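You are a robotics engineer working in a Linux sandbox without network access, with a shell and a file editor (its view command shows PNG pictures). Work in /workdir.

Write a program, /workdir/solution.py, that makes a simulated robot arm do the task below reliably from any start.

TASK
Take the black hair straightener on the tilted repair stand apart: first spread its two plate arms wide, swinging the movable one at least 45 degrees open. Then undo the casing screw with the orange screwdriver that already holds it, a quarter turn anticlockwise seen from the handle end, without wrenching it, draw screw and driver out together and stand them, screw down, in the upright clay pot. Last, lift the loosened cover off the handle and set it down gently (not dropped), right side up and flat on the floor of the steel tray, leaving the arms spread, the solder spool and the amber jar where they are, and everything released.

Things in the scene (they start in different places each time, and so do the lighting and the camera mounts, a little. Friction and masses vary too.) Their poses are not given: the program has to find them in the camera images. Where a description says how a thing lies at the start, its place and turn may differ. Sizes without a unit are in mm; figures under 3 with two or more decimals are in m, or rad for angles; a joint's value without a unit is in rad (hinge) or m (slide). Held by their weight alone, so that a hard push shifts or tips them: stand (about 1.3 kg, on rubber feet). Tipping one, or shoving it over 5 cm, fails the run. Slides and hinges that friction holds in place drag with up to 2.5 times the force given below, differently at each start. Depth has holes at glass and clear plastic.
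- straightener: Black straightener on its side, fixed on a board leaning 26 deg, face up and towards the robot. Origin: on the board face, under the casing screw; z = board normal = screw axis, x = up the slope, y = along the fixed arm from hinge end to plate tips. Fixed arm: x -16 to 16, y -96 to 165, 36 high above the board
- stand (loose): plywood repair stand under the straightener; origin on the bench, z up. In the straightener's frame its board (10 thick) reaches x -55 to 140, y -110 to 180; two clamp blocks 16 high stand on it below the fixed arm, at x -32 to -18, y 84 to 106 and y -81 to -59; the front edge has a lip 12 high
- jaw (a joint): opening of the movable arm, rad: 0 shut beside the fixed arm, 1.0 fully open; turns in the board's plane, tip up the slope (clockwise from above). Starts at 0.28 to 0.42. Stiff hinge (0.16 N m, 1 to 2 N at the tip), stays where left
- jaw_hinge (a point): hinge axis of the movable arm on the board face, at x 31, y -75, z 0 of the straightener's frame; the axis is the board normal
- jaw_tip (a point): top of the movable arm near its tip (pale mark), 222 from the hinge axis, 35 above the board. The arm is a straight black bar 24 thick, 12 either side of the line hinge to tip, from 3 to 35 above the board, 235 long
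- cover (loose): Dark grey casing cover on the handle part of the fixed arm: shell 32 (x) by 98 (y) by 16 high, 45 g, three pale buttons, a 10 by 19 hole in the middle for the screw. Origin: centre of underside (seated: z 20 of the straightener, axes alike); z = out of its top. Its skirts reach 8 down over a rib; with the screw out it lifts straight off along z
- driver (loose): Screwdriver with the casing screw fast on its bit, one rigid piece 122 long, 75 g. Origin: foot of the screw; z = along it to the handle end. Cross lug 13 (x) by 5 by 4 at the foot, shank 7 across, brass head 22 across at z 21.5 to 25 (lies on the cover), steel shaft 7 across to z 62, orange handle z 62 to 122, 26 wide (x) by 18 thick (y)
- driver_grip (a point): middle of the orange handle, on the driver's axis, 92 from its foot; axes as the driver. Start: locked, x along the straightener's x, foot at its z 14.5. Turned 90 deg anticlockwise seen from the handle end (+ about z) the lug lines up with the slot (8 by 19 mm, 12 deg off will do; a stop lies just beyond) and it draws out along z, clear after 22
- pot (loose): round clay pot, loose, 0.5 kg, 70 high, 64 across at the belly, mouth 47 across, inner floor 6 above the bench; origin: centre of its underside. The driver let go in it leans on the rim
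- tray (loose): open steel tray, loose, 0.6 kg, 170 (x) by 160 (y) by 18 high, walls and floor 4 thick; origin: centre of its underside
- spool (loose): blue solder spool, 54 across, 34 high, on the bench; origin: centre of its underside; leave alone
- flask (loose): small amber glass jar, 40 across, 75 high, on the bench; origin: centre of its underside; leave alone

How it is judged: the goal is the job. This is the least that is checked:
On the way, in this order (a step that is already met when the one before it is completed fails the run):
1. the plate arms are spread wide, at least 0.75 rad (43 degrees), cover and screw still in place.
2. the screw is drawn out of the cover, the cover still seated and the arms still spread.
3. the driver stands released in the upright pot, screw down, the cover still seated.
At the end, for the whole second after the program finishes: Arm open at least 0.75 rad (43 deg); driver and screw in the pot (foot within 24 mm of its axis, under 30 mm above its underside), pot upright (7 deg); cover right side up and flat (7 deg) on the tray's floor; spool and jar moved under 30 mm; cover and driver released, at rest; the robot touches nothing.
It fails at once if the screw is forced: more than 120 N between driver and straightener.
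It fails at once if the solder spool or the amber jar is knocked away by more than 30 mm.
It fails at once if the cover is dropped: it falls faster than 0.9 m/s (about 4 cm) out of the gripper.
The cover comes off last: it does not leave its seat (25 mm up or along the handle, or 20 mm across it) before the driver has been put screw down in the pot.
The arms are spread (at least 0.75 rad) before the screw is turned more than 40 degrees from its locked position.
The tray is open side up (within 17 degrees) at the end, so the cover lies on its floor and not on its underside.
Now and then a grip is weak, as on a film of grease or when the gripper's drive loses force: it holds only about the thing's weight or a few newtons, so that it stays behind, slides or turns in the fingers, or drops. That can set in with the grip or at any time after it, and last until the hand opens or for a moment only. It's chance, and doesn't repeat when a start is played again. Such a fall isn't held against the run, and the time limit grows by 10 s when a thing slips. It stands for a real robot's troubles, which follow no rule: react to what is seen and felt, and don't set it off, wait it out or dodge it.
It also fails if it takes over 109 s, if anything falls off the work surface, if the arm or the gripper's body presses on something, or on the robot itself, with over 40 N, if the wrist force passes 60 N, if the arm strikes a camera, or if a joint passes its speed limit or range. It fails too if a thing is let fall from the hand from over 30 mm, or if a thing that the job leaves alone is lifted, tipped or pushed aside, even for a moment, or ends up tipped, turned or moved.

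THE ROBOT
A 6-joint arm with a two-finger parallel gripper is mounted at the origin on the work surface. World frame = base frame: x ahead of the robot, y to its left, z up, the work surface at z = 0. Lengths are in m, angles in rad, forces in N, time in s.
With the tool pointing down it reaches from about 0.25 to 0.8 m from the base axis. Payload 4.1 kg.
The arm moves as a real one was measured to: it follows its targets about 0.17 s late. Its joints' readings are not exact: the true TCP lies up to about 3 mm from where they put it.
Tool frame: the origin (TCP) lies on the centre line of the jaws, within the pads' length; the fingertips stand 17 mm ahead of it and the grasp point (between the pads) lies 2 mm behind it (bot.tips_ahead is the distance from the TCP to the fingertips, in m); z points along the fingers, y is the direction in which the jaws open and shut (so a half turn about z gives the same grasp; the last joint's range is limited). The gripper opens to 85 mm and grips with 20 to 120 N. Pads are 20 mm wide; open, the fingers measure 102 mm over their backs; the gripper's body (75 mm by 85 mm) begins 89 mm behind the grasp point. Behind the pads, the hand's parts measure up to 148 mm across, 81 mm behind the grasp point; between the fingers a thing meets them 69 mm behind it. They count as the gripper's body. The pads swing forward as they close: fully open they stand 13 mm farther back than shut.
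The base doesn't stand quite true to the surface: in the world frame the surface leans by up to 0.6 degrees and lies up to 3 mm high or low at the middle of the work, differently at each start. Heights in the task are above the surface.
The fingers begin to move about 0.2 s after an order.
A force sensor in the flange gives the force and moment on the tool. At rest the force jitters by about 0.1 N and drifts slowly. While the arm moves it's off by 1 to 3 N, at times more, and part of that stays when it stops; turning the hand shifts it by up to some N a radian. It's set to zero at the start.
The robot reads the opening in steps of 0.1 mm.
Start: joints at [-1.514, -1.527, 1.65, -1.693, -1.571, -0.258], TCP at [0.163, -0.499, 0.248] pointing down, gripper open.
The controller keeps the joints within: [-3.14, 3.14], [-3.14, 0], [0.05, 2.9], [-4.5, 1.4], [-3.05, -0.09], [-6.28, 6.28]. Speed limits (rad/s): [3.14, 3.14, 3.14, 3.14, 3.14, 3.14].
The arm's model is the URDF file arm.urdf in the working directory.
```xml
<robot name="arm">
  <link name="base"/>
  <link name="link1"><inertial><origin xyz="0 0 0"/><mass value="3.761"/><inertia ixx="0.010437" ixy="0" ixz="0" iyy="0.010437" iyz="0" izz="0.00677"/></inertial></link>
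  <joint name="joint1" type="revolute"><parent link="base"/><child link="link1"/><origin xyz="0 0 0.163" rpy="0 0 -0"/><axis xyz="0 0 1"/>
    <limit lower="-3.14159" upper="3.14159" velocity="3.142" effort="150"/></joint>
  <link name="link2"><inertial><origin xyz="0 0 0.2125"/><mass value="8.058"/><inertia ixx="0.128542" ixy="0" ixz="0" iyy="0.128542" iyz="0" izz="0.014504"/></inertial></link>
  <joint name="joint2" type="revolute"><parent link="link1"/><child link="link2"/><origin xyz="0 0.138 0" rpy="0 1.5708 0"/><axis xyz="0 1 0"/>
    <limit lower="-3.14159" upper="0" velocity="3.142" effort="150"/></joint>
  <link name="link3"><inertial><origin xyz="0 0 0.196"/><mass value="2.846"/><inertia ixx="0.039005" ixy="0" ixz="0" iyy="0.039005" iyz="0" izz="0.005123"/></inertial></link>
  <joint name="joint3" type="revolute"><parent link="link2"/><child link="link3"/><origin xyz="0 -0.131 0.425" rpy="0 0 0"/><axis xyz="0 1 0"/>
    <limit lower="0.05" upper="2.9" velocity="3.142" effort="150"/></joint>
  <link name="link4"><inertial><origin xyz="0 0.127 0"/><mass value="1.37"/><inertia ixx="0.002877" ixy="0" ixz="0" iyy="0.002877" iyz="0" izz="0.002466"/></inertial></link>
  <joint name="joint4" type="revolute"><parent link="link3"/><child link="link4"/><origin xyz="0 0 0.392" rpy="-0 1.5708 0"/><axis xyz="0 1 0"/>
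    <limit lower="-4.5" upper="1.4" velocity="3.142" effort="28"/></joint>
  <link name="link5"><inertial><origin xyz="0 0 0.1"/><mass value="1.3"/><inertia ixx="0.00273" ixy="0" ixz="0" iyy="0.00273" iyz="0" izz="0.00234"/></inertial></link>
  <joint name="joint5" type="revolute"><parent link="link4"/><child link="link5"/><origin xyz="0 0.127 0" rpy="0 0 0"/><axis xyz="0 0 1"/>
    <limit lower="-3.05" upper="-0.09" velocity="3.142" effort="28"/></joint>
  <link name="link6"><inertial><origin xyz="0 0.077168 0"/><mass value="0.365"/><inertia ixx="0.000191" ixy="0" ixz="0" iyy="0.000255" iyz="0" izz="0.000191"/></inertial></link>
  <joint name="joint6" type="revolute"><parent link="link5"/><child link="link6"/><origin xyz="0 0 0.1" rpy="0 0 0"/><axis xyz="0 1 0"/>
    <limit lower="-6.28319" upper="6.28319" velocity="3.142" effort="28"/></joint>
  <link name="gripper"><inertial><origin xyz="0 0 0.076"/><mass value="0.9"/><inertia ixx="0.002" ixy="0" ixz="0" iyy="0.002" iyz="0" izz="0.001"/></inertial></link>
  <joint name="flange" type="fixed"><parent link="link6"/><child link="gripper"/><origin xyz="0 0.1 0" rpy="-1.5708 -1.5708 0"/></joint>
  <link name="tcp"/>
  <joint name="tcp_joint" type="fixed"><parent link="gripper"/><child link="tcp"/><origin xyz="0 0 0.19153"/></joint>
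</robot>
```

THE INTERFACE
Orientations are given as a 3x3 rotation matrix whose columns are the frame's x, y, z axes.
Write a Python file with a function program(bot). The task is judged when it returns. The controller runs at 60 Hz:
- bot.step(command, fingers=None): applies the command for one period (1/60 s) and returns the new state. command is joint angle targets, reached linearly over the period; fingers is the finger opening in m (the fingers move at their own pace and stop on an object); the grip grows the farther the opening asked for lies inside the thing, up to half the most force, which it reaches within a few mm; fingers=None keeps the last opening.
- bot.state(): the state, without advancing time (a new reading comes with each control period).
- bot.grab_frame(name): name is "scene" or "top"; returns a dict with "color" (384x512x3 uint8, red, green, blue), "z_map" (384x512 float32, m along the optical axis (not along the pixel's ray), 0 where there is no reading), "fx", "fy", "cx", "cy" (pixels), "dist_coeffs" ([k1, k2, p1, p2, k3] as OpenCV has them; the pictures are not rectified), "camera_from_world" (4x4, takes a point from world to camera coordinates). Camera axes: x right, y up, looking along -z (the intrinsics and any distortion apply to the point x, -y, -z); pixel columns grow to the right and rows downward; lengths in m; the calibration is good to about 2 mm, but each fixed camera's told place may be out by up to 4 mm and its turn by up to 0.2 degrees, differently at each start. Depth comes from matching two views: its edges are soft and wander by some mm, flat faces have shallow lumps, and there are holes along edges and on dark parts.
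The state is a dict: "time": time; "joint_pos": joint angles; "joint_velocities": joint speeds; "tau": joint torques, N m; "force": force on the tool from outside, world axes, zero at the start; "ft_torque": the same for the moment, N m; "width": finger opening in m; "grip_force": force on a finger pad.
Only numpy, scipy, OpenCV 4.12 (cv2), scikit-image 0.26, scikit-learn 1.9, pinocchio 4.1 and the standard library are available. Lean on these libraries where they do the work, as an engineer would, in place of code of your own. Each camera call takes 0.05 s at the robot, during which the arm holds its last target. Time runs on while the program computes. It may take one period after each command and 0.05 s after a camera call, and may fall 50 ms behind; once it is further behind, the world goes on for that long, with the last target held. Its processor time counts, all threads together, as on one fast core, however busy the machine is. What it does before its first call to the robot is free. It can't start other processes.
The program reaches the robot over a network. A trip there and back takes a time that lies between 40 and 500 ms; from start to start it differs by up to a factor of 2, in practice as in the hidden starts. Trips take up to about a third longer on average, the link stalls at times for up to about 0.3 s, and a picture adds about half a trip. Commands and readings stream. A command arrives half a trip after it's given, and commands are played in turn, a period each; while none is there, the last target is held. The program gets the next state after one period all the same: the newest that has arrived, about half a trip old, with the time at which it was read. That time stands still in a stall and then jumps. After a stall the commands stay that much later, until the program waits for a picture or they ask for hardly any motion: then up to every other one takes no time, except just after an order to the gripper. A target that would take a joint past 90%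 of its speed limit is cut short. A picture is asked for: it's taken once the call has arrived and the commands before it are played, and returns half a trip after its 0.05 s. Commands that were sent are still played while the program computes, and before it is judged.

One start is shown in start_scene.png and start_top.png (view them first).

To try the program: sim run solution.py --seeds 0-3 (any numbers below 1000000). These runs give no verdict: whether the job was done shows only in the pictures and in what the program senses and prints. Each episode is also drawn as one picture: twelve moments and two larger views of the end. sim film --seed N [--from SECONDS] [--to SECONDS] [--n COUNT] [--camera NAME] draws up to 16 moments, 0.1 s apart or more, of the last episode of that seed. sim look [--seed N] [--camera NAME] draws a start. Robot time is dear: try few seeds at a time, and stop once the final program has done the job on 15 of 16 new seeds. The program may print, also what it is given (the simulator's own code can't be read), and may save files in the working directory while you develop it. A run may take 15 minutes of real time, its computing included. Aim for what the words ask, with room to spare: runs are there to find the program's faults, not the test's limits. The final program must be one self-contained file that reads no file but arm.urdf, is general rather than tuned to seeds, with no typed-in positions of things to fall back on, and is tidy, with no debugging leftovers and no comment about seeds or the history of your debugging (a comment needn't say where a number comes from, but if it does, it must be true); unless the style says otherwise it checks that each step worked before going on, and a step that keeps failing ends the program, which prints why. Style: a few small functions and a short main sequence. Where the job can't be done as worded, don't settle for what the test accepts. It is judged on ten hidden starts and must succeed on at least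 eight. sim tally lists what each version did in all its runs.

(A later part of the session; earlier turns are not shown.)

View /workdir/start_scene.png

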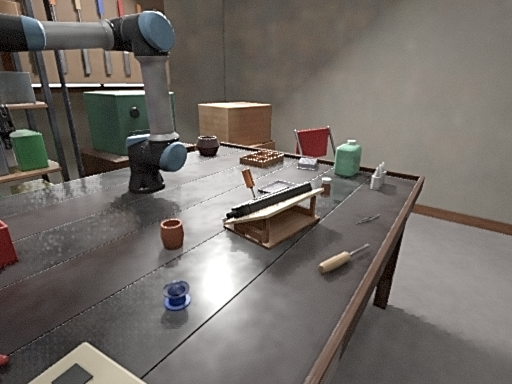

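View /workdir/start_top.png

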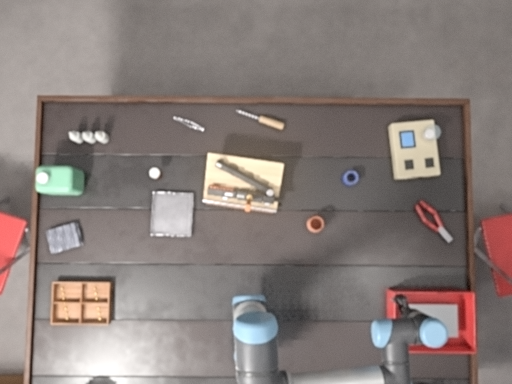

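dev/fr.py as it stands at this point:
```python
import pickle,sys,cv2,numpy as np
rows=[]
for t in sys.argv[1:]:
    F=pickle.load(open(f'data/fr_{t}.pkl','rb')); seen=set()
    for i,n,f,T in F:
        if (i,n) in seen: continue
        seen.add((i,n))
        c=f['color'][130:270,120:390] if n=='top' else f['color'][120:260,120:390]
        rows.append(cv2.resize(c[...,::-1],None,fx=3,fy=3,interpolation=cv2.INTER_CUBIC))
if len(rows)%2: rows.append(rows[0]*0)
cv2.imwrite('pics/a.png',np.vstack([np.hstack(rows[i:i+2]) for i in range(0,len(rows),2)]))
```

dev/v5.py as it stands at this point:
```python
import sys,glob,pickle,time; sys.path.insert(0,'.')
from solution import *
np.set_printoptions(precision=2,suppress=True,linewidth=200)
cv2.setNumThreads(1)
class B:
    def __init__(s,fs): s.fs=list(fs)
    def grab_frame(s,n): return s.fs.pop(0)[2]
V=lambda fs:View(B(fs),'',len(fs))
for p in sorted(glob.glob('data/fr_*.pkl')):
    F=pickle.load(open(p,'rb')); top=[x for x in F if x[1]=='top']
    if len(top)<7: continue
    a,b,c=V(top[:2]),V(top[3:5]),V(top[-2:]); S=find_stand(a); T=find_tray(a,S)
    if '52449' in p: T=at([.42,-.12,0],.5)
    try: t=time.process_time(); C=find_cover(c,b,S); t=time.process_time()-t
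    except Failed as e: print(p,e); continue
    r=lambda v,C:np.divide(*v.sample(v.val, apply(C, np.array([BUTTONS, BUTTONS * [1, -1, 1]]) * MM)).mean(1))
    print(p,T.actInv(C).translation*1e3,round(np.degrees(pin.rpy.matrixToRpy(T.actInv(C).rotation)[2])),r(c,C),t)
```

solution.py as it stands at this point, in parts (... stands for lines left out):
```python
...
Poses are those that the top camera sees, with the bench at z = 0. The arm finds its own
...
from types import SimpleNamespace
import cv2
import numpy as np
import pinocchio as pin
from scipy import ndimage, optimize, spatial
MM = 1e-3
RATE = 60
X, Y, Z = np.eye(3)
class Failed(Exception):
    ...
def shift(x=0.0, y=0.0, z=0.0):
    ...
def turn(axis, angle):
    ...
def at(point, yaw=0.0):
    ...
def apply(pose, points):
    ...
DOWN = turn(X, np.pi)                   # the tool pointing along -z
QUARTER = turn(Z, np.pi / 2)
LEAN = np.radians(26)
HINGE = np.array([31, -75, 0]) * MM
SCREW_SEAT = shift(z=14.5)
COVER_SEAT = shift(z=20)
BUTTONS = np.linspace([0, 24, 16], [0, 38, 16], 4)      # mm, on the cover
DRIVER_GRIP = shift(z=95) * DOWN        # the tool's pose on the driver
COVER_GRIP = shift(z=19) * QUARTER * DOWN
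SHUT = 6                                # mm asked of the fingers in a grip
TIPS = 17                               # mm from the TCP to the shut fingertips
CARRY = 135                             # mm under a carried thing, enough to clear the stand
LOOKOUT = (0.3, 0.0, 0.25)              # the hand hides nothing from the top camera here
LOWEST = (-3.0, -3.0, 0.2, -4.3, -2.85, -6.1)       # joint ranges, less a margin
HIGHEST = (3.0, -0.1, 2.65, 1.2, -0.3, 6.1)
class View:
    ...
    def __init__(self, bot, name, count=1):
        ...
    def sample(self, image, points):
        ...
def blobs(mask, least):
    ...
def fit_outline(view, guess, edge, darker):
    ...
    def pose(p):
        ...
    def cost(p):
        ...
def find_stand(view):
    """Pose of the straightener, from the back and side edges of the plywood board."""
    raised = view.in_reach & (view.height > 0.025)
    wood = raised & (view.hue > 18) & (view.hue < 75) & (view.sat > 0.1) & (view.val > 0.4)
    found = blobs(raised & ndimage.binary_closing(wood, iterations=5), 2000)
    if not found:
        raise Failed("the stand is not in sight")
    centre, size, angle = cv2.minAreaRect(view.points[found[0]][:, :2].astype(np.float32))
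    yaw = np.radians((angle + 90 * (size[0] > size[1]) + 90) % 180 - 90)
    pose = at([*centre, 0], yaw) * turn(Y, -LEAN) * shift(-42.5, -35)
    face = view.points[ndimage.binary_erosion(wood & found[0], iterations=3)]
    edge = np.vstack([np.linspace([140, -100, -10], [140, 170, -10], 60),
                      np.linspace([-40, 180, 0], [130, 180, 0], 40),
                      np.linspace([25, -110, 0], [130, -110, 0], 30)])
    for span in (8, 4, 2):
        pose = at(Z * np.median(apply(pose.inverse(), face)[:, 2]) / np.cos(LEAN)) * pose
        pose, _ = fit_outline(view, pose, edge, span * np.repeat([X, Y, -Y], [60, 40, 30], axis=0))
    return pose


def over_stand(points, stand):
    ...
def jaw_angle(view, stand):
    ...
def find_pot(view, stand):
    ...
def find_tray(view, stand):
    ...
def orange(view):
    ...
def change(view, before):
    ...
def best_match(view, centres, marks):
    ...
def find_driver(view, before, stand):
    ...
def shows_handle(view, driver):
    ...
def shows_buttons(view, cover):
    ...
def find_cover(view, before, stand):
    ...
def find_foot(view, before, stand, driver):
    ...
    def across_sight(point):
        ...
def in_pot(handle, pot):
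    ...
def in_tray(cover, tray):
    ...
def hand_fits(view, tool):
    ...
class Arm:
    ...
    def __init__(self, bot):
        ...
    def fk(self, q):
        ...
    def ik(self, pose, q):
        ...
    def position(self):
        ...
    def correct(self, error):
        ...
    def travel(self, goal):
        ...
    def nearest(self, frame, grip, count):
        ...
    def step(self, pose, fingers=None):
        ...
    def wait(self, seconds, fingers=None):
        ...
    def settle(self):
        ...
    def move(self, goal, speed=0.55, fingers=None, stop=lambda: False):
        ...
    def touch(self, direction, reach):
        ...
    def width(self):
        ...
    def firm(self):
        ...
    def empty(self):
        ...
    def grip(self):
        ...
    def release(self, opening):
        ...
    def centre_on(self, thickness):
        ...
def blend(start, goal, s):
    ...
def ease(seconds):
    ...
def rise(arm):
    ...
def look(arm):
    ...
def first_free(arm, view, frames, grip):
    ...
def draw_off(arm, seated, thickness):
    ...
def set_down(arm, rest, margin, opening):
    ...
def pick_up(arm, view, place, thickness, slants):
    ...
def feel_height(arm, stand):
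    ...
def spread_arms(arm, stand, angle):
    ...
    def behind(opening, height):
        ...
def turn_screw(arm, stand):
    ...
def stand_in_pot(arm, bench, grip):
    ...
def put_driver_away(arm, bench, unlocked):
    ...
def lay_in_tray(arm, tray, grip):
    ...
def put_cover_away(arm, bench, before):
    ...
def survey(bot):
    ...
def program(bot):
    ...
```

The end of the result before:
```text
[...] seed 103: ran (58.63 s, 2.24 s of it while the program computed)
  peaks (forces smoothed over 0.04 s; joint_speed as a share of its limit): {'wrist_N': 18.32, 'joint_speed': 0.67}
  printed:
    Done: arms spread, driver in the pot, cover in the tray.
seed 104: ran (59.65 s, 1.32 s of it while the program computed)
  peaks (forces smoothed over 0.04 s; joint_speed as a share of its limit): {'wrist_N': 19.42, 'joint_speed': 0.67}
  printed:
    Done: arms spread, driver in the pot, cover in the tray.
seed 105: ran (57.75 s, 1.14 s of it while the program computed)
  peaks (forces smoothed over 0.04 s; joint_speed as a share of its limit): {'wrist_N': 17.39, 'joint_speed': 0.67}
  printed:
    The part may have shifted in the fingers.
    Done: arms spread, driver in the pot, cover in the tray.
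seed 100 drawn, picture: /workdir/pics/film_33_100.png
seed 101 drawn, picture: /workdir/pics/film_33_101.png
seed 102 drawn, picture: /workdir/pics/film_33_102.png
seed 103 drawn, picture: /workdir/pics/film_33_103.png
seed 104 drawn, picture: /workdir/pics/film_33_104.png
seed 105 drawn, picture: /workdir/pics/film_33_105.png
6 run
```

```bash
cd /workdir; cat > dev/sheet.py <<'E'
import cv2,sys,glob,numpy as np
r=[]
for s in sys.argv[1:]:
    im=cv2.imread(sorted(glob.glob(f'pics/film_*_{s}.png'))[-1])
    t=cv2.resize(np.hstack([im[815:995,140:470],im[815:995,720:1040]]),None,fx=1.5,fy=1.5,interpolation=cv2.INTER_CUBIC); cv2.putText(t,s,(5,22),0,.8,(0,255,0),2); r.append(t)
if len(r)%2:r.append(r[0]*0)
cv2.imwrite('pics/a.png',np.vstack([np.hstack(r[i:i+2]) for i in range(0,len(r),2)]))
E
python3 dev/sheet.py 100 101 102 103 104 105
```

View /workdir/pics/a.png

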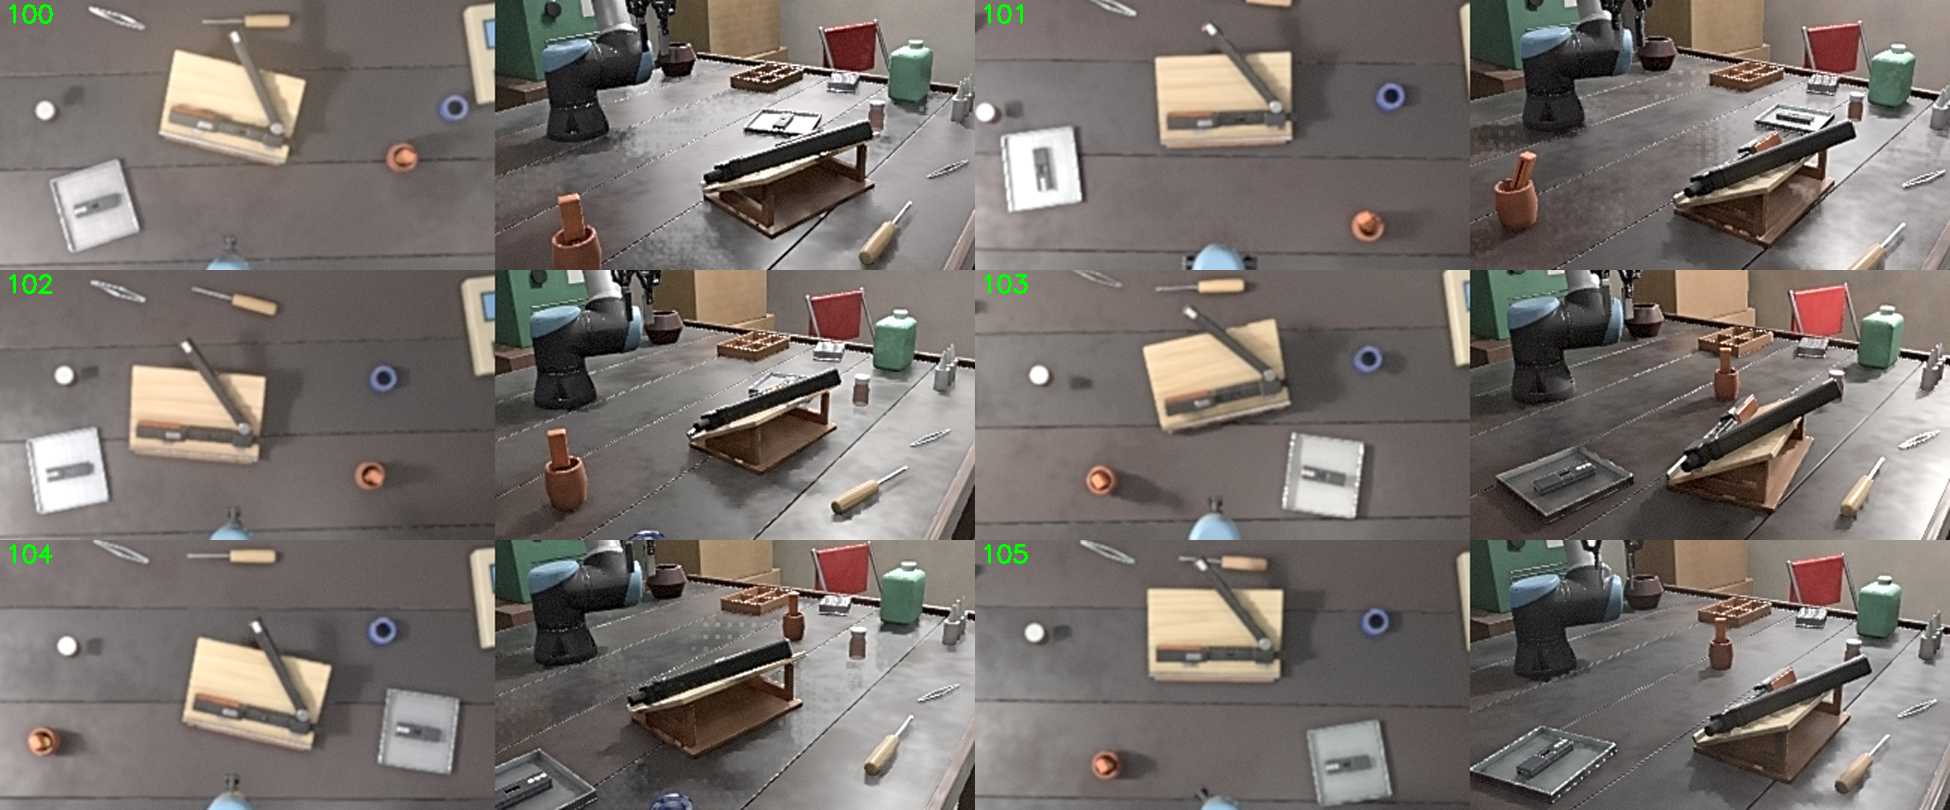

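```bash
cd /workdir; sim run solution.py --seeds 106-110 | grep -v "drawn\|printed"; sim run solution.py --seeds 111-115 | grep -v "drawn\|printed"; python3 dev/sheet.py $(seq 106 115)
```

View /workdir/pics/a.png

```text
seed 106: ran (61.49 s, 2.14 s of it while the program computed)
  peaks (forces smoothed over 0.04 s; joint_speed as a share of its limit): {'wrist_N': 15.8, 'joint_speed': 0.67}
    The part may have shifted in the fingers.
    Done: arms spread, driver in the pot, cover in the tray.
seed 107: ran (57.23 s, 1.68 s of it while the program computed)
  peaks (forces smoothed over 0.04 s; joint_speed as a share of its limit): {'wrist_N': 15.73, 'joint_speed': 0.67}
    The part may have shifted in the fingers.
    Done: arms spread, driver in the pot, cover in the tray.
seed 108: ran (54.61 s, 1.79 s of it while the program computed)
  peaks (forces smoothed over 0.04 s; joint_speed as a share of its limit): {'wrist_N': 20.96, 'joint_speed': 0.67}
    Done: arms spread, driver in the pot, cover in the tray.
seed 109: ran (57.86 s, 1.66 s of it while the program computed)
  peaks (forces smoothed over 0.04 s; joint_speed as a share of its limit): {'wrist_N': 23.87, 'joint_speed': 0.67}
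    Done: arms spread, driver in the pot, cover in the tray.
seed 110: ran (52.96 s, 1.55 s of it while the program computed)
  peaks (forces smoothed over 0.04 s; joint_speed as a share of its limit): {'wrist_N': 17.41, 'joint_speed': 0.67}
    Done: arms spread, driver in the pot, cover in the tray.
5 run
seed 111: ran (57.4 s, 3.16 s of it while the program computed)
  peaks (forces smoothed over 0.04 s; joint_speed as a share of its limit): {'wrist_N': 25.26, 'joint_speed': 0.67}
    The part may have shifted in the fingers.
    Done: arms spread, driver in the pot, cover in the tray.
seed 112: ran (59.08 s, 2.39 s of it while the program computed)
  peaks (forces smoothed over 0.04 s; joint_speed as a share of its limit): {'wrist_N': 18.03, 'joint_speed': 0.68}
    Done: arms spread, driver in the pot, cover in the tray.
seed 113: ran (56.91 s, 2.79 s of it while the program computed)
  peaks (forces smoothed over 0.04 s; joint_speed as a share of its limit): {'wrist_N': 23.84, 'joint_speed': 0.67}
    Done: arms spread, driver in the pot, cover in the tray.
seed 114: ran (56.0 s, 2.91 s of it while the program computed)
  peaks (forces smoothed over 0.04 s; joint_speed as a share of its limit): {'wrist_N': 23.59, 'joint_speed': 0.67}
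    Done: arms spread, driver in the pot, cover in the tray.
seed 115: ran (57.73 s, 2.02 s of it while the program computed)
  peaks (forces smoothed over 0.04 s; joint_speed as a share of its limit): {'wrist_N': 16.69, 'joint_speed': 0.67}
    Done: arms spread, driver in the pot, cover in the tray.
5 run
```

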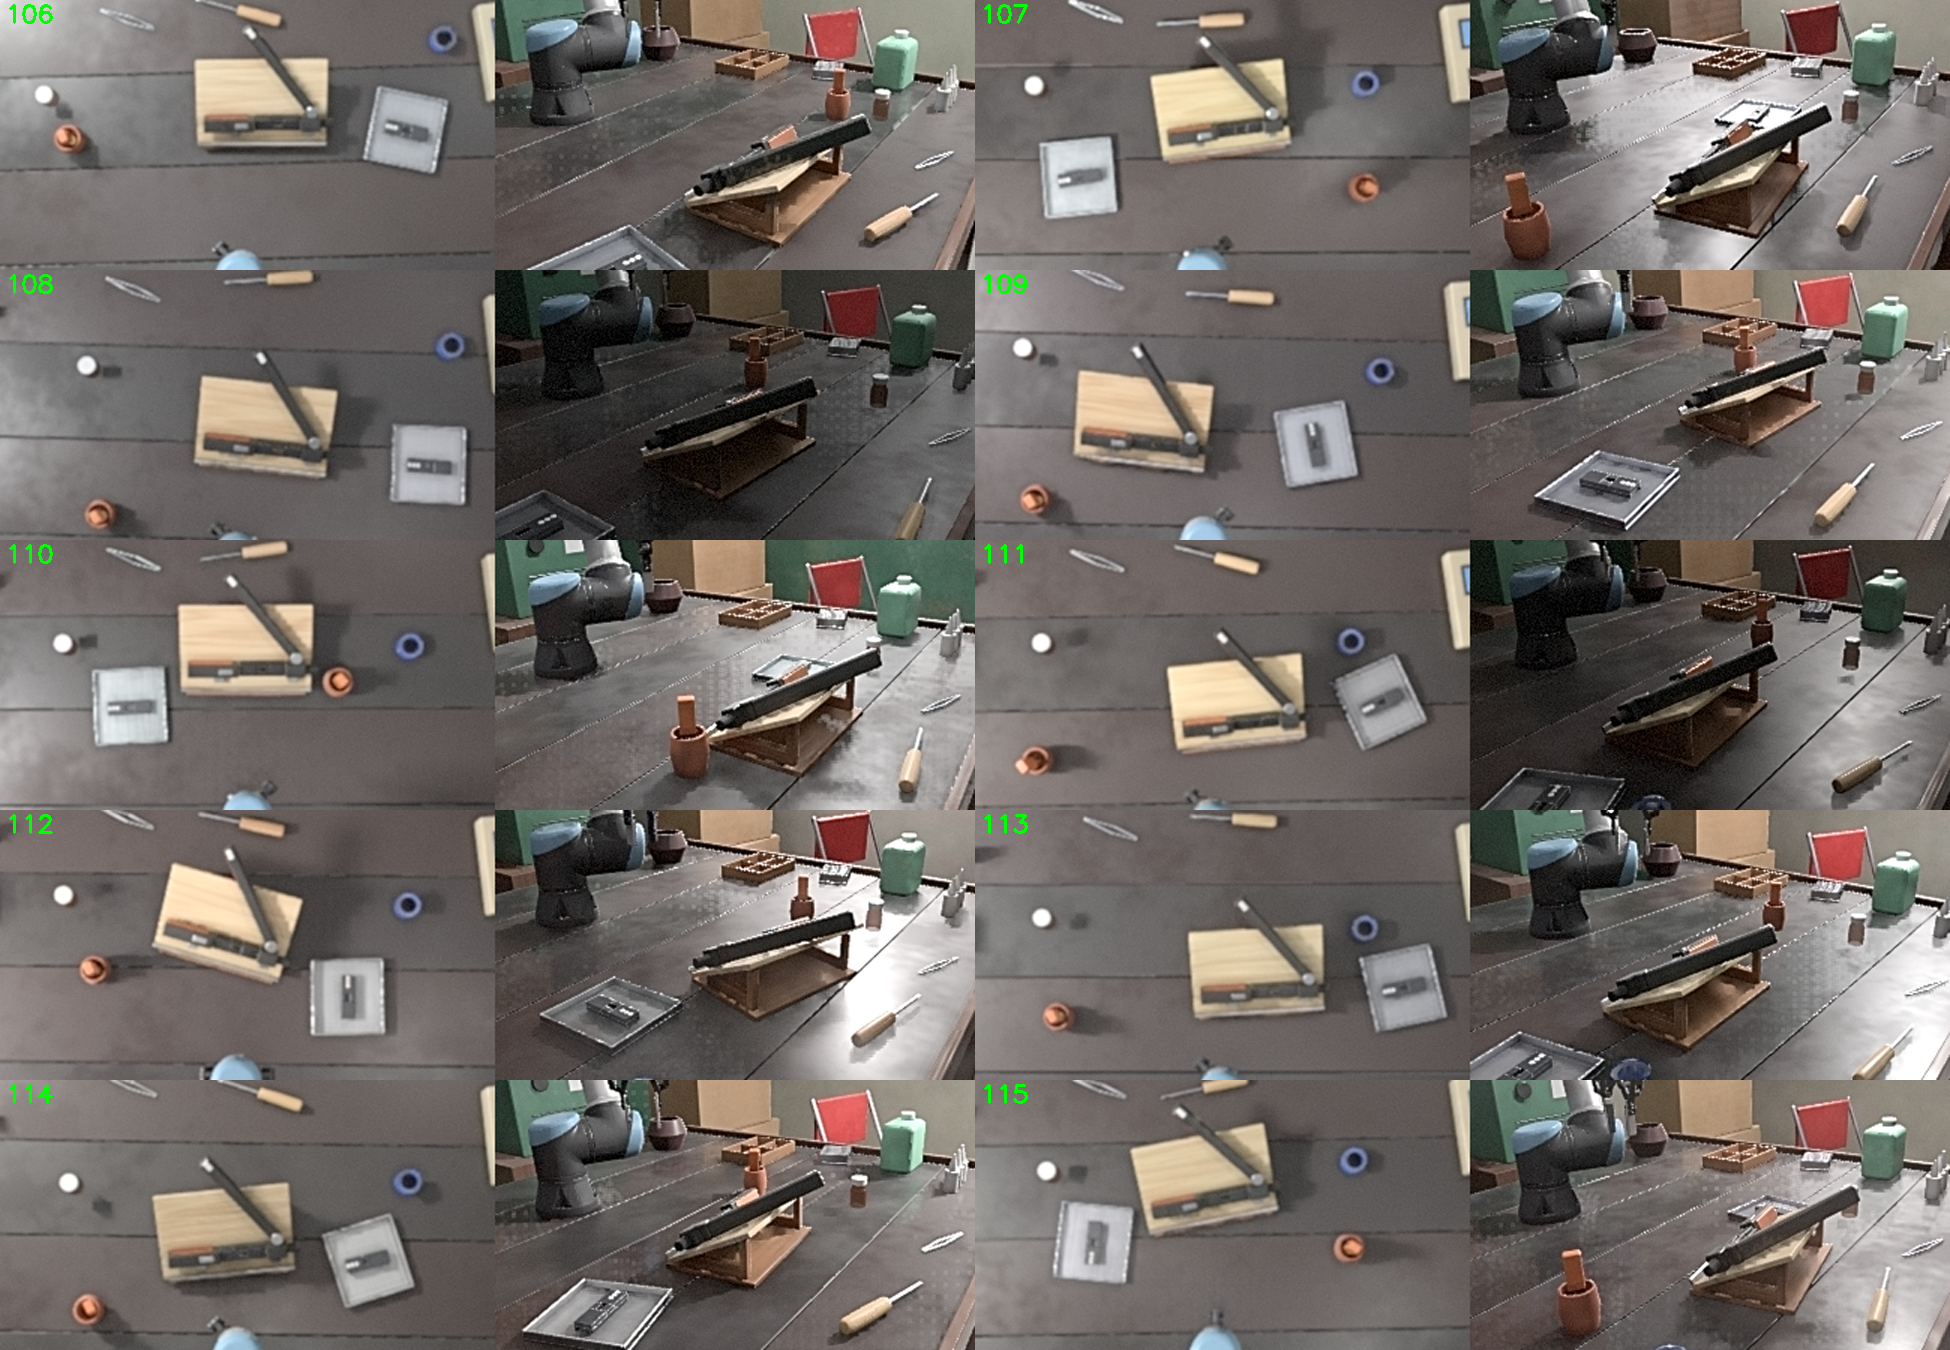

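```bash
cd /workdir; cp solution.py dev/sol16.py; sed 's/(view.sat > 0.1) & (view.val > 0.4)/(view.sat > 0.1) \& (view.val > np.median(view.val[view.in_reach]))/' solution.py > dev/solrel.py
cat > dev/v7.py <<'E'
import sys,glob,pickle,numpy as np,sol16,solrel
np.set_printoptions(precision=1,suppress=True,linewidth=200)
class B:
    def __init__(s,fs,k): s.fs=list(fs); s.k=k
    def grab_frame(s,n):
        f=dict(s.fs.pop(0)[2])
        if s.k<1: f['color']=np.clip(f['color']*s.k+np.random.randn(384,512,1)*2.5+np.random.randn(384,512,3),0,255).astype('u1')
        return f
for p in sorted(glob.glob('data/fr_*.pkl')):
  top=[x for x in pickle.load(open(p,'rb')) if x[1]=='top']; ref=None; print(p)
  for m,k in((sol16,1),(solrel,1),(sol16,.4),(solrel,.4)):
    V=lambda fs:m.View(B(fs,k),'',len(fs))
    try:
        a=V(top[:2]); S=m.find_stand(a); P=m.find_pot(a,S); T=m.find_tray(a,S); r=np.r_[S.translation,P.translation[:2],T.translation[:2]]*1e3
        ref=r if ref is None else ref; o=[r-ref]
        if len(top)==7 and '98709' not in p:
            b,c=V(top[3:5]),V(top[5:]); o+=[m.in_pot(m.find_driver(b,a,S),P),m.shows_buttons(b,S*m.COVER_SEAT),m.in_tray(m.find_cover(c,b,S),T)]
    except m.Failed as e: o=[e]
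    print('  ',m.__name__,k,*o)
E
python3 dev/v7.py
```

```text
data/fr_12568.pkl
   sol16 1 [0. 0. 0. 0. 0. 0. 0.]
   solrel 1 [ 0.  -0.  -0.3  0.   0.   0.   0. ]
   sol16 0.4 the stand is not in sight
   solrel 0.4 [-0.1 -0.  -0.3  0.1  0.4  0.   0. ]
data/fr_149281.pkl
   sol16 1 [0. 0. 0. 0. 0. 0. 0.] True True True
   solrel 1 [ 0.   0.  -0.1  0.   0.   0.   0. ] True True True
   sol16 0.4 the stand is not in sight
   solrel 0.4 [ 0.  -0.1 -0.4 -0.2  0.3  0.   0. ] True True True
data/fr_213984.pkl
   sol16 1 [0. 0. 0. 0. 0. 0. 0.] True True True
   solrel 1 [ 0.   0.  -0.1  0.   0.   0.   0. ] True True True
   sol16 0.4 the stand is not in sight
   solrel 0.4 [ 0.1 -0.2 -0.2  0.3  0.1  0.   0. ] True True True
data/fr_234655.pkl
   sol16 1 [0. 0. 0. 0. 0. 0. 0.] True True True
   solrel 1 [ 0.   0.  -0.2  0.   0.   0.   0. ] True True True
   sol16 0.4 the stand is not in sight
   solrel 0.4 [ 0.2  0.  -1.3  0.1  0.2  0.   0. ] True True True
data/fr_331609.pkl
   sol16 1 [0. 0. 0. 0. 0. 0. 0.] True True True
   solrel 1 [ 0.   0.  -0.6  0.   0.   0.   0. ] True True True
   sol16 0.4 the stand is not in sight
   solrel 0.4 [ 0.1 -0.  -0.8 -0.1  0.5  0.   0. ] True True True
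data/fr_3643.pkl
   sol16 1 [0. 0. 0. 0. 0. 0. 0.] True True True
   solrel 1 [ 0.1 -0.  -0.5  0.   0.   0.   0. ] True True True
   sol16 0.4 the stand is not in sight
   solrel 0.4 [ 0.5  1.2 -0.6 -0.2 -0.   4.  -4. ] True True True
data/fr_4216.pkl
   sol16 1 [0. 0. 0. 0. 0. 0. 0.] True True True
   solrel 1 [-0.   0.   0.1  0.   0.   0.   0. ] True True True
   sol16 0.4 the stand is not in sight
   solrel 0.4 [ 0.2 -0.1  0.  -0.2  0.3  0.   0. ] True True True
data/fr_52449.pkl
   sol16 1 [0. 0. 0. 0. 0. 0. 0.]
   solrel 1 [ 0.1  0.1 -0.4  0.   0.   0.   0. ]
   sol16 0.4 the stand is not in sight
   solrel 0.4 [ 0.1  0.1 -0.5 -0.1  0.3  0.   0. ]
data/fr_81000.pkl
   sol16 1 [0. 0. 0. 0. 0. 0. 0.]
   solrel 1 [ 0.2  0.1 -1.2  0.   0.   0.   0. ]
   sol16 0.4 the stand is not in sight
   solrel 0.4 [ 0.3  0.2 -1.4 -0.   0.   0.   0. ]
data/fr_98709.pkl
   sol16 1 [0. 0. 0. 0. 0. 0. 0.]
   solrel 1 [ 0. -0. -0.  0.  0.  0.  0.]
   sol16 0.4 the stand is not in sight
   solrel 0.4 [ 0.1 -0.1 -0.1 -0.  -0.2  0.   0. ]
```

```bash
cd /workdir; python3 - <<'E'
s=open('solution.py').read()
a="    wood = raised & (view.hue > 18) & (view.hue < 75) & (view.sat > 0.1) & (view.val > 0.4)\n"
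assert a in s
s=s.replace(a,"    pale = view.val > np.median(view.val[view.in_reach])\n    wood = raised & pale & (view.hue > 18) & (view.hue < 75) & (view.sat > 0.1)\n")
open('solution.py','w').write(s)
E
sim run solution.py --seeds 200-207 | grep -v "drawn\|printed" | sed 's/peaks (.*)://'; python3 dev/sheet.py $(seq 200 207)
```

View /workdir/pics/a.png

```text
seed 200: ran (58.55 s, 2.37 s of it while the program computed)
   {'wrist_N': 19.03, 'joint_speed': 0.67}
    Done: arms spread, driver in the pot, cover in the tray.
seed 201: ran (57.89 s, 2.12 s of it while the program computed)
   {'wrist_N': 15.93, 'joint_speed': 0.67}
    Done: arms spread, driver in the pot, cover in the tray.
seed 202: ran (55.78 s, 2.38 s of it while the program computed)
   {'wrist_N': 18.48, 'joint_speed': 0.67}
    Done: arms spread, driver in the pot, cover in the tray.
seed 203: ran (56.15 s, 2.2 s of it while the program computed)
   {'wrist_N': 21.64, 'joint_speed': 0.68}
    Done: arms spread, driver in the pot, cover in the tray.
seed 204: ran (58.4 s, 1.62 s of it while the program computed)
   {'wrist_N': 17.65, 'joint_speed': 0.67}
    Done: arms spread, driver in the pot, cover in the tray.
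seed 205: ran (63.57 s, 2.1 s of it while the program computed)
   {'wrist_N': 21.47, 'joint_speed': 0.67}
    The part may have shifted in the fingers.
    Done: arms spread, driver in the pot, cover in the tray.
seed 206: ran (55.56 s, 1.83 s of it while the program computed)
   {'wrist_N': 18.67, 'joint_speed': 0.67}
    Done: arms spread, driver in the pot, cover in the tray.
seed 207: ran (59.02 s, 2.52 s of it while the program computed)
   {'wrist_N': 19.89, 'joint_speed': 0.67}
    Done: arms spread, driver in the pot, cover in the tray.
8 run
```

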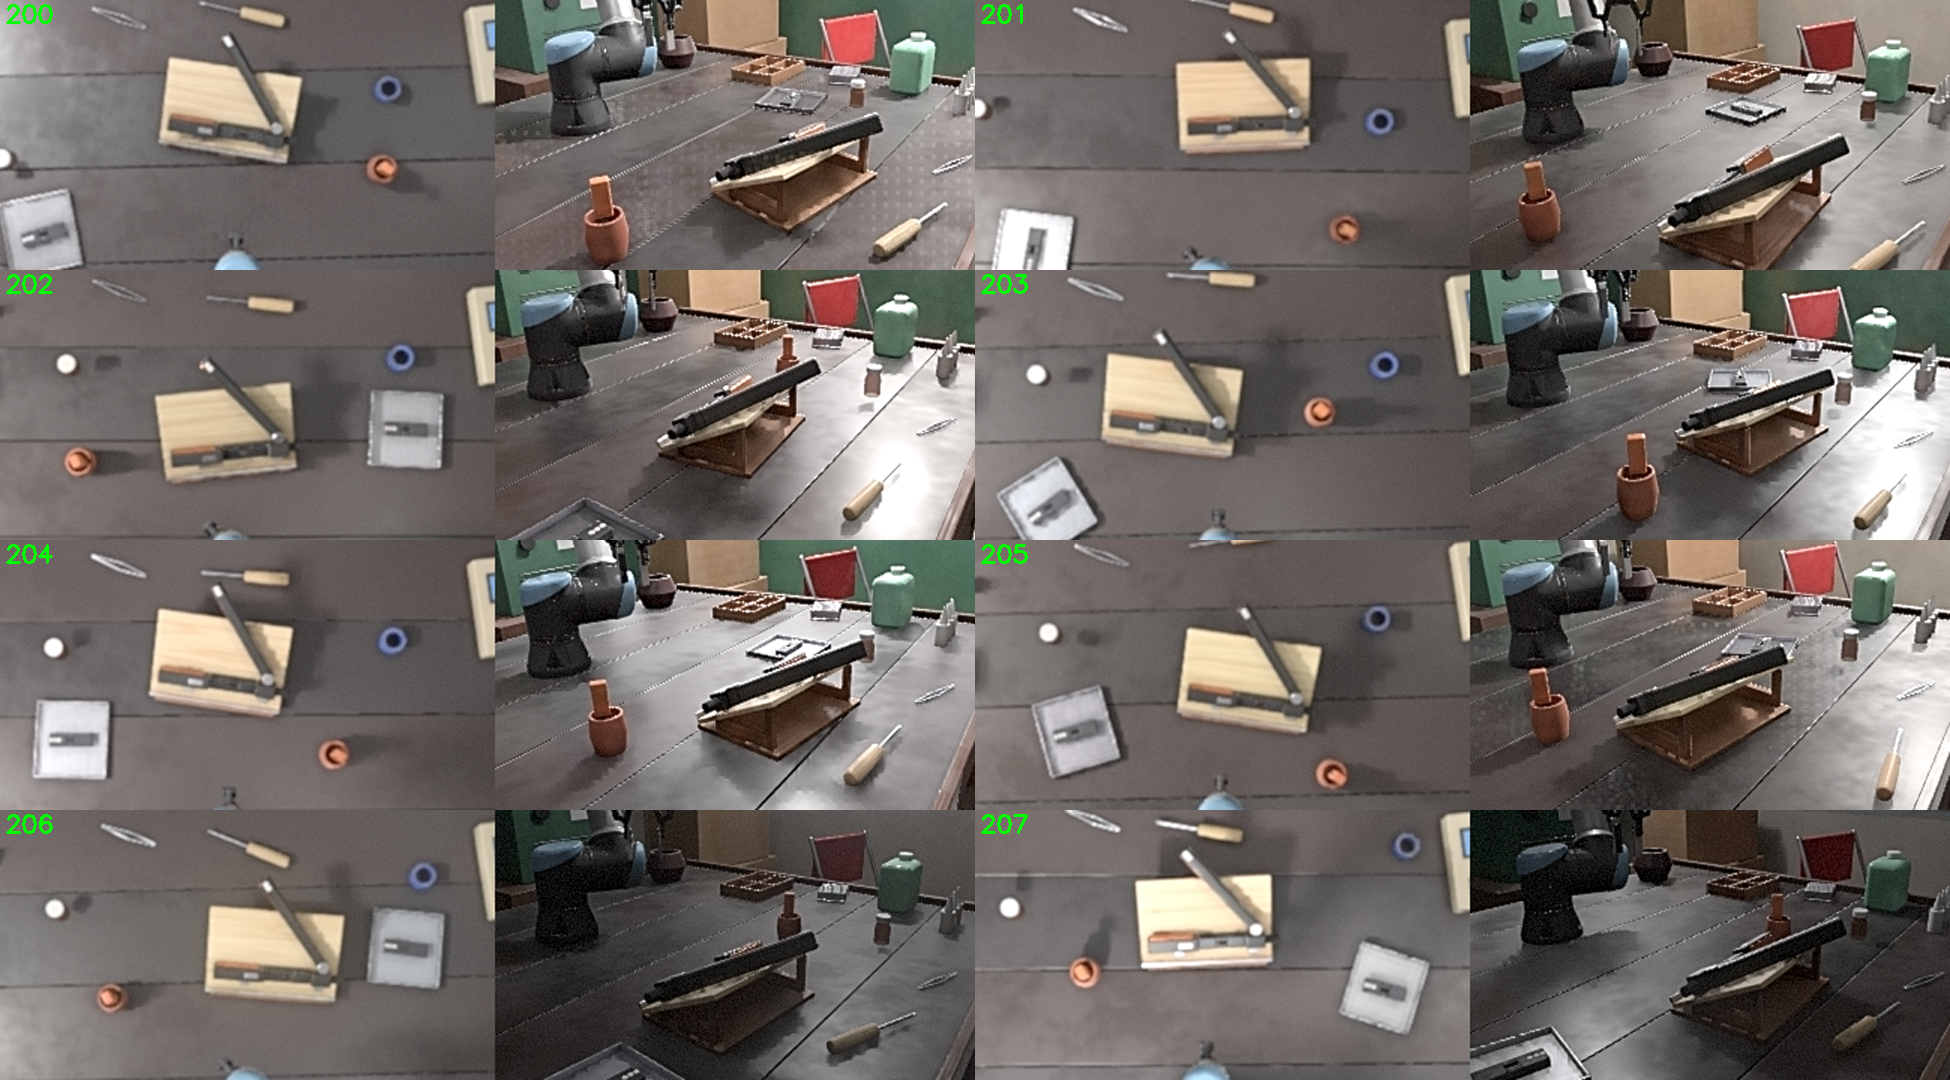

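```bash
cd /workdir; sim run solution.py --seeds 208-215 | grep -v "drawn\|printed" | sed 's/peaks (.*)://'; python3 dev/sheet.py $(seq 208 215); sim tally | tail -8
```

View /workdir/pics/a.png

```text
seed 208: ran (59.74 s, 2.17 s of it while the program computed)
   {'wrist_N': 21.66, 'joint_speed': 0.67}
    Done: arms spread, driver in the pot, cover in the tray.
seed 209: ran (57.03 s, 2.62 s of it while the program computed)
   {'wrist_N': 17.56, 'joint_speed': 0.67}
    Done: arms spread, driver in the pot, cover in the tray.
seed 210: ran (62.55 s, 2.17 s of it while the program computed)
   {'wrist_N': 16.37, 'joint_speed': 0.67}
    Stopped: the cover is not seen right side up in the tray or on the bench
seed 211: ran (57.46 s, 2.88 s of it while the program computed)
   {'wrist_N': 24.36, 'joint_speed': 0.67}
    Done: arms spread, driver in the pot, cover in the tray.
seed 212: ran (57.0 s, 1.45 s of it while the program computed)
   {'wrist_N': 17.91, 'joint_speed': 0.67}
    The grip is weak; gripping anew.
    Done: arms spread, driver in the pot, cover in the tray.
seed 213: ran (58.81 s, 1.97 s of it while the program computed)
   {'wrist_N': 21.75, 'joint_speed': 0.67}
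    Done: arms spread, driver in the pot, cover in the tray.
seed 214: ran (53.73 s, 1.62 s of it while the program computed)
   {'wrist_N': 22.49, 'joint_speed': 0.67}
    Done: arms spread, driver in the pot, cover in the tray.
seed 215: ran (66.61 s, 1.64 s of it while the program computed)
   {'wrist_N': 18.79, 'joint_speed': 0.68}
    The part sticks; gripping anew.
    Done: arms spread, driver in the pot, cover in the tray.
8 run
version 7, dev/run.py: 1 runs, on seeds 9; peak wrist force 24 N, highest fall 95 mm, largest shift of a thing to be left alone 0 mm
version 8, dev/run.py: 1 runs, on seeds 0; peak wrist force 18 N, highest fall 91 mm, largest shift of a thing to be left alone 0 mm
version 9, dev/run.py: 1 runs, on seeds 7; peak wrist force 32 N, highest fall 0 mm, largest shift of a thing to be left alone 0 mm
version 10, dev/run.py: 1 runs, on seeds 0; peak wrist force 21 N, highest fall 91 mm, largest shift of a thing to be left alone 0 mm
version 11, dev/run.py: 1 runs, on seeds 7; peak wrist force 55 N, highest fall 0 mm, largest shift of a thing to be left alone 0 mm
version 12, dev/run.py: 1 runs, on seeds 0; peak wrist force 16 N, highest fall 90 mm, largest shift of a thing to be left alone 0 mm
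version 13, solution.py: 16 runs, on seeds 100-115; peak wrist force 25 N, highest fall 14 mm, largest shift of a thing to be left alone 0 mm
version 14, solution.py as it stands: 16 runs, on seeds 200-215; peak wrist force 24 N, highest fall 8 mm, largest shift of a thing to be left alone 0 mm
```

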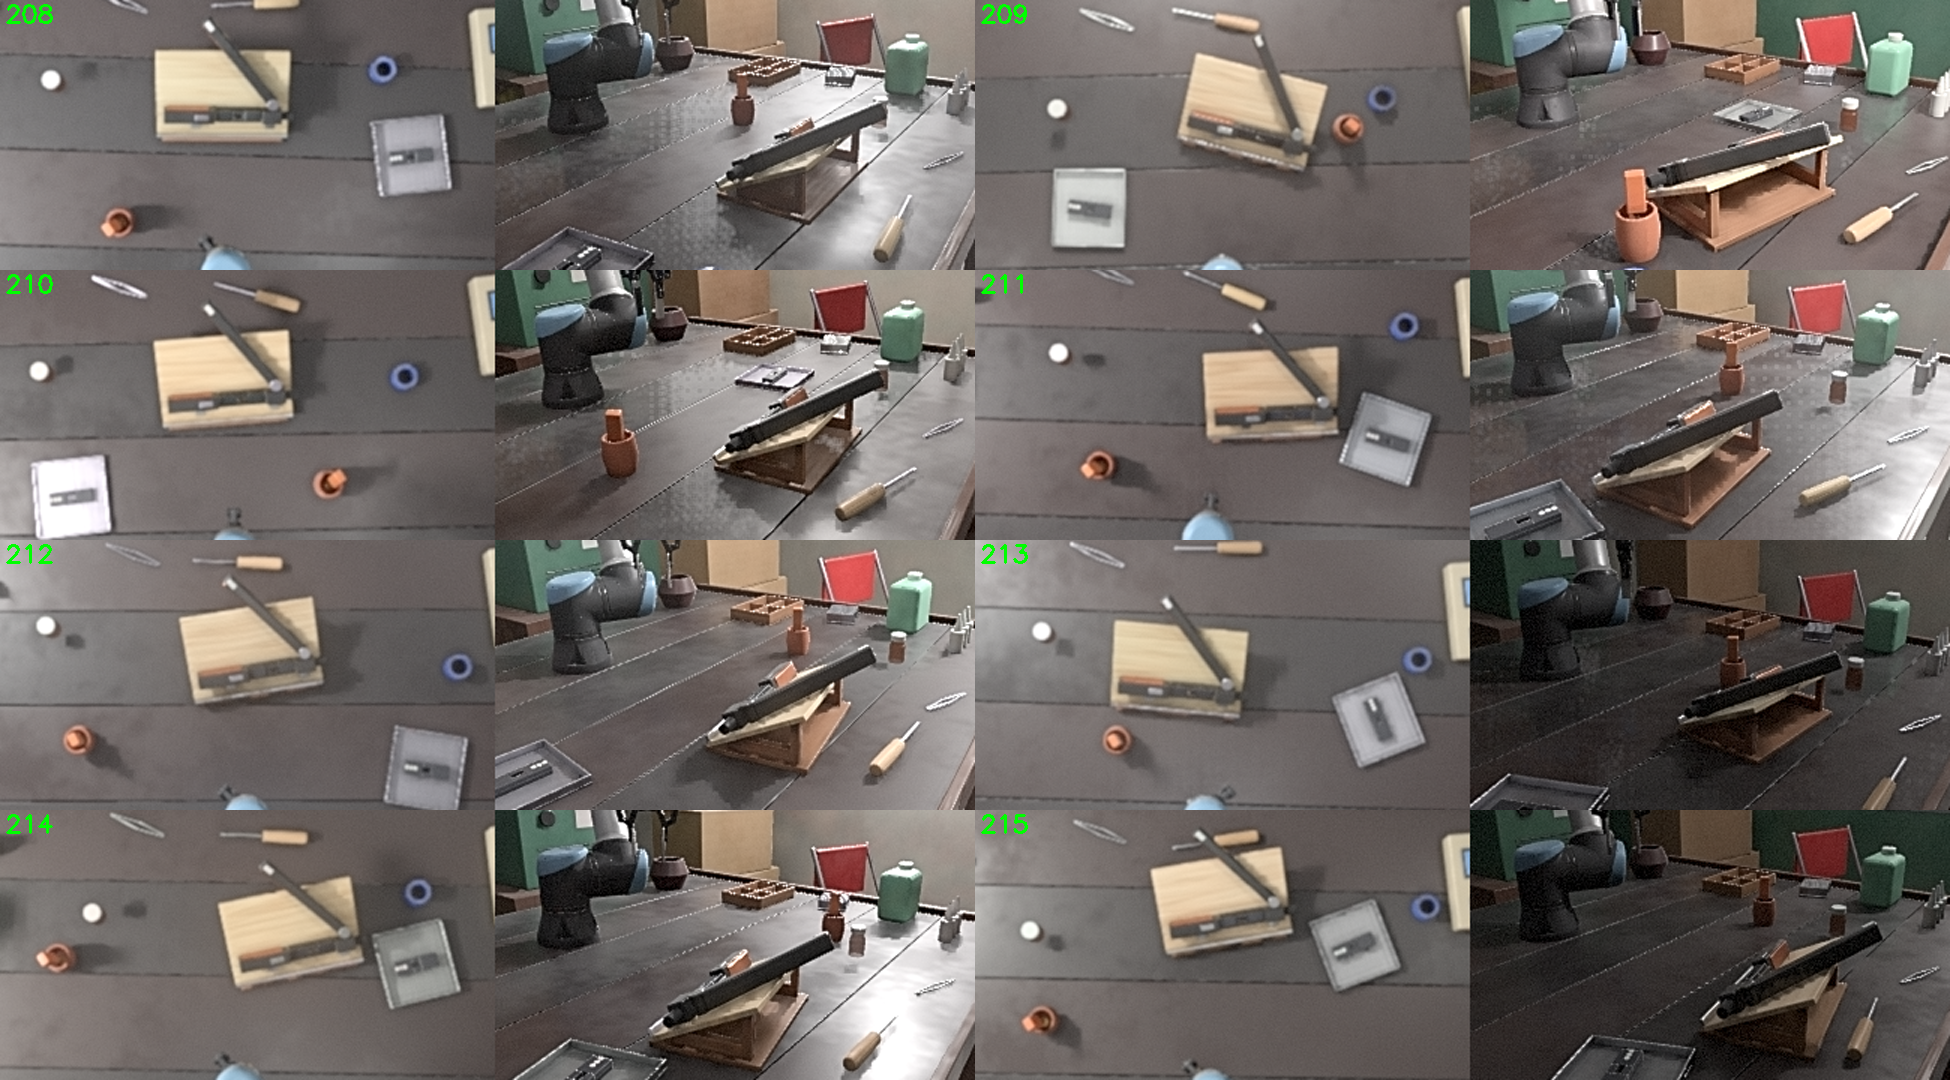

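```bash
cd /workdir; python3 - <<'E'
import cv2,glob,numpy as np
im=cv2.imread(glob.glob('pics/film_*_210.png')[0])
cv2.imwrite('pics/a.png',cv2.resize(np.hstack([im[925:1005,145:230],im[845:925,865:950]]),None,fx=7,fy=7,interpolation=cv2.INTER_CUBIC))
E
grep -n "open(\|pickle\|seed" solution.py; sim tally | tail -1
```

View /workdir/pics/a.png

```text
version 14, solution.py as it stands: 16 runs, on seeds 200-215; peak wrist force 24 N, highest fall 8 mm, largest shift of a thing to be left alone 0 mm
```

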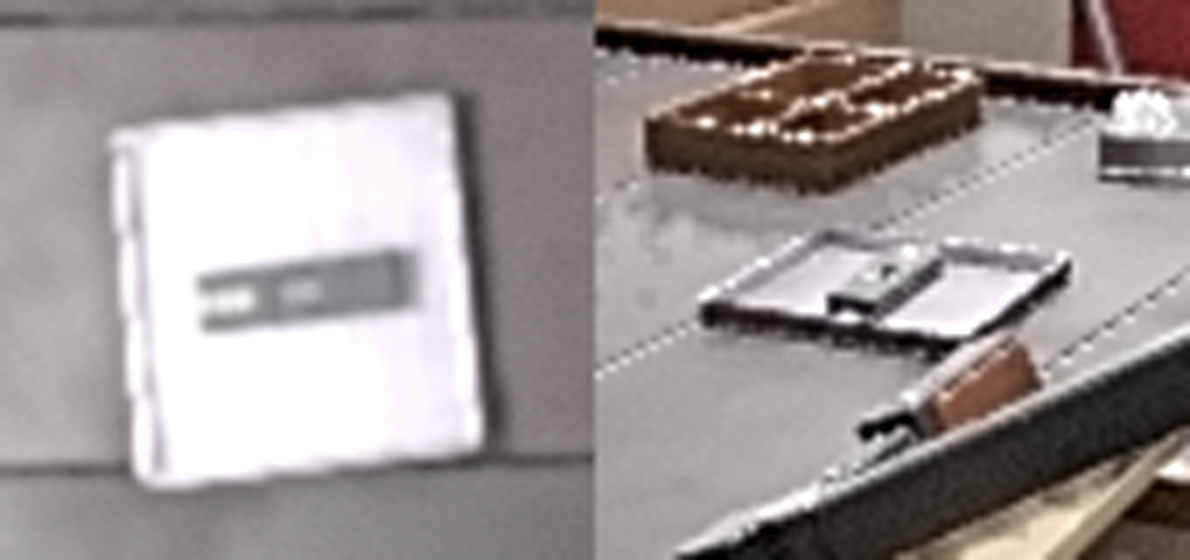

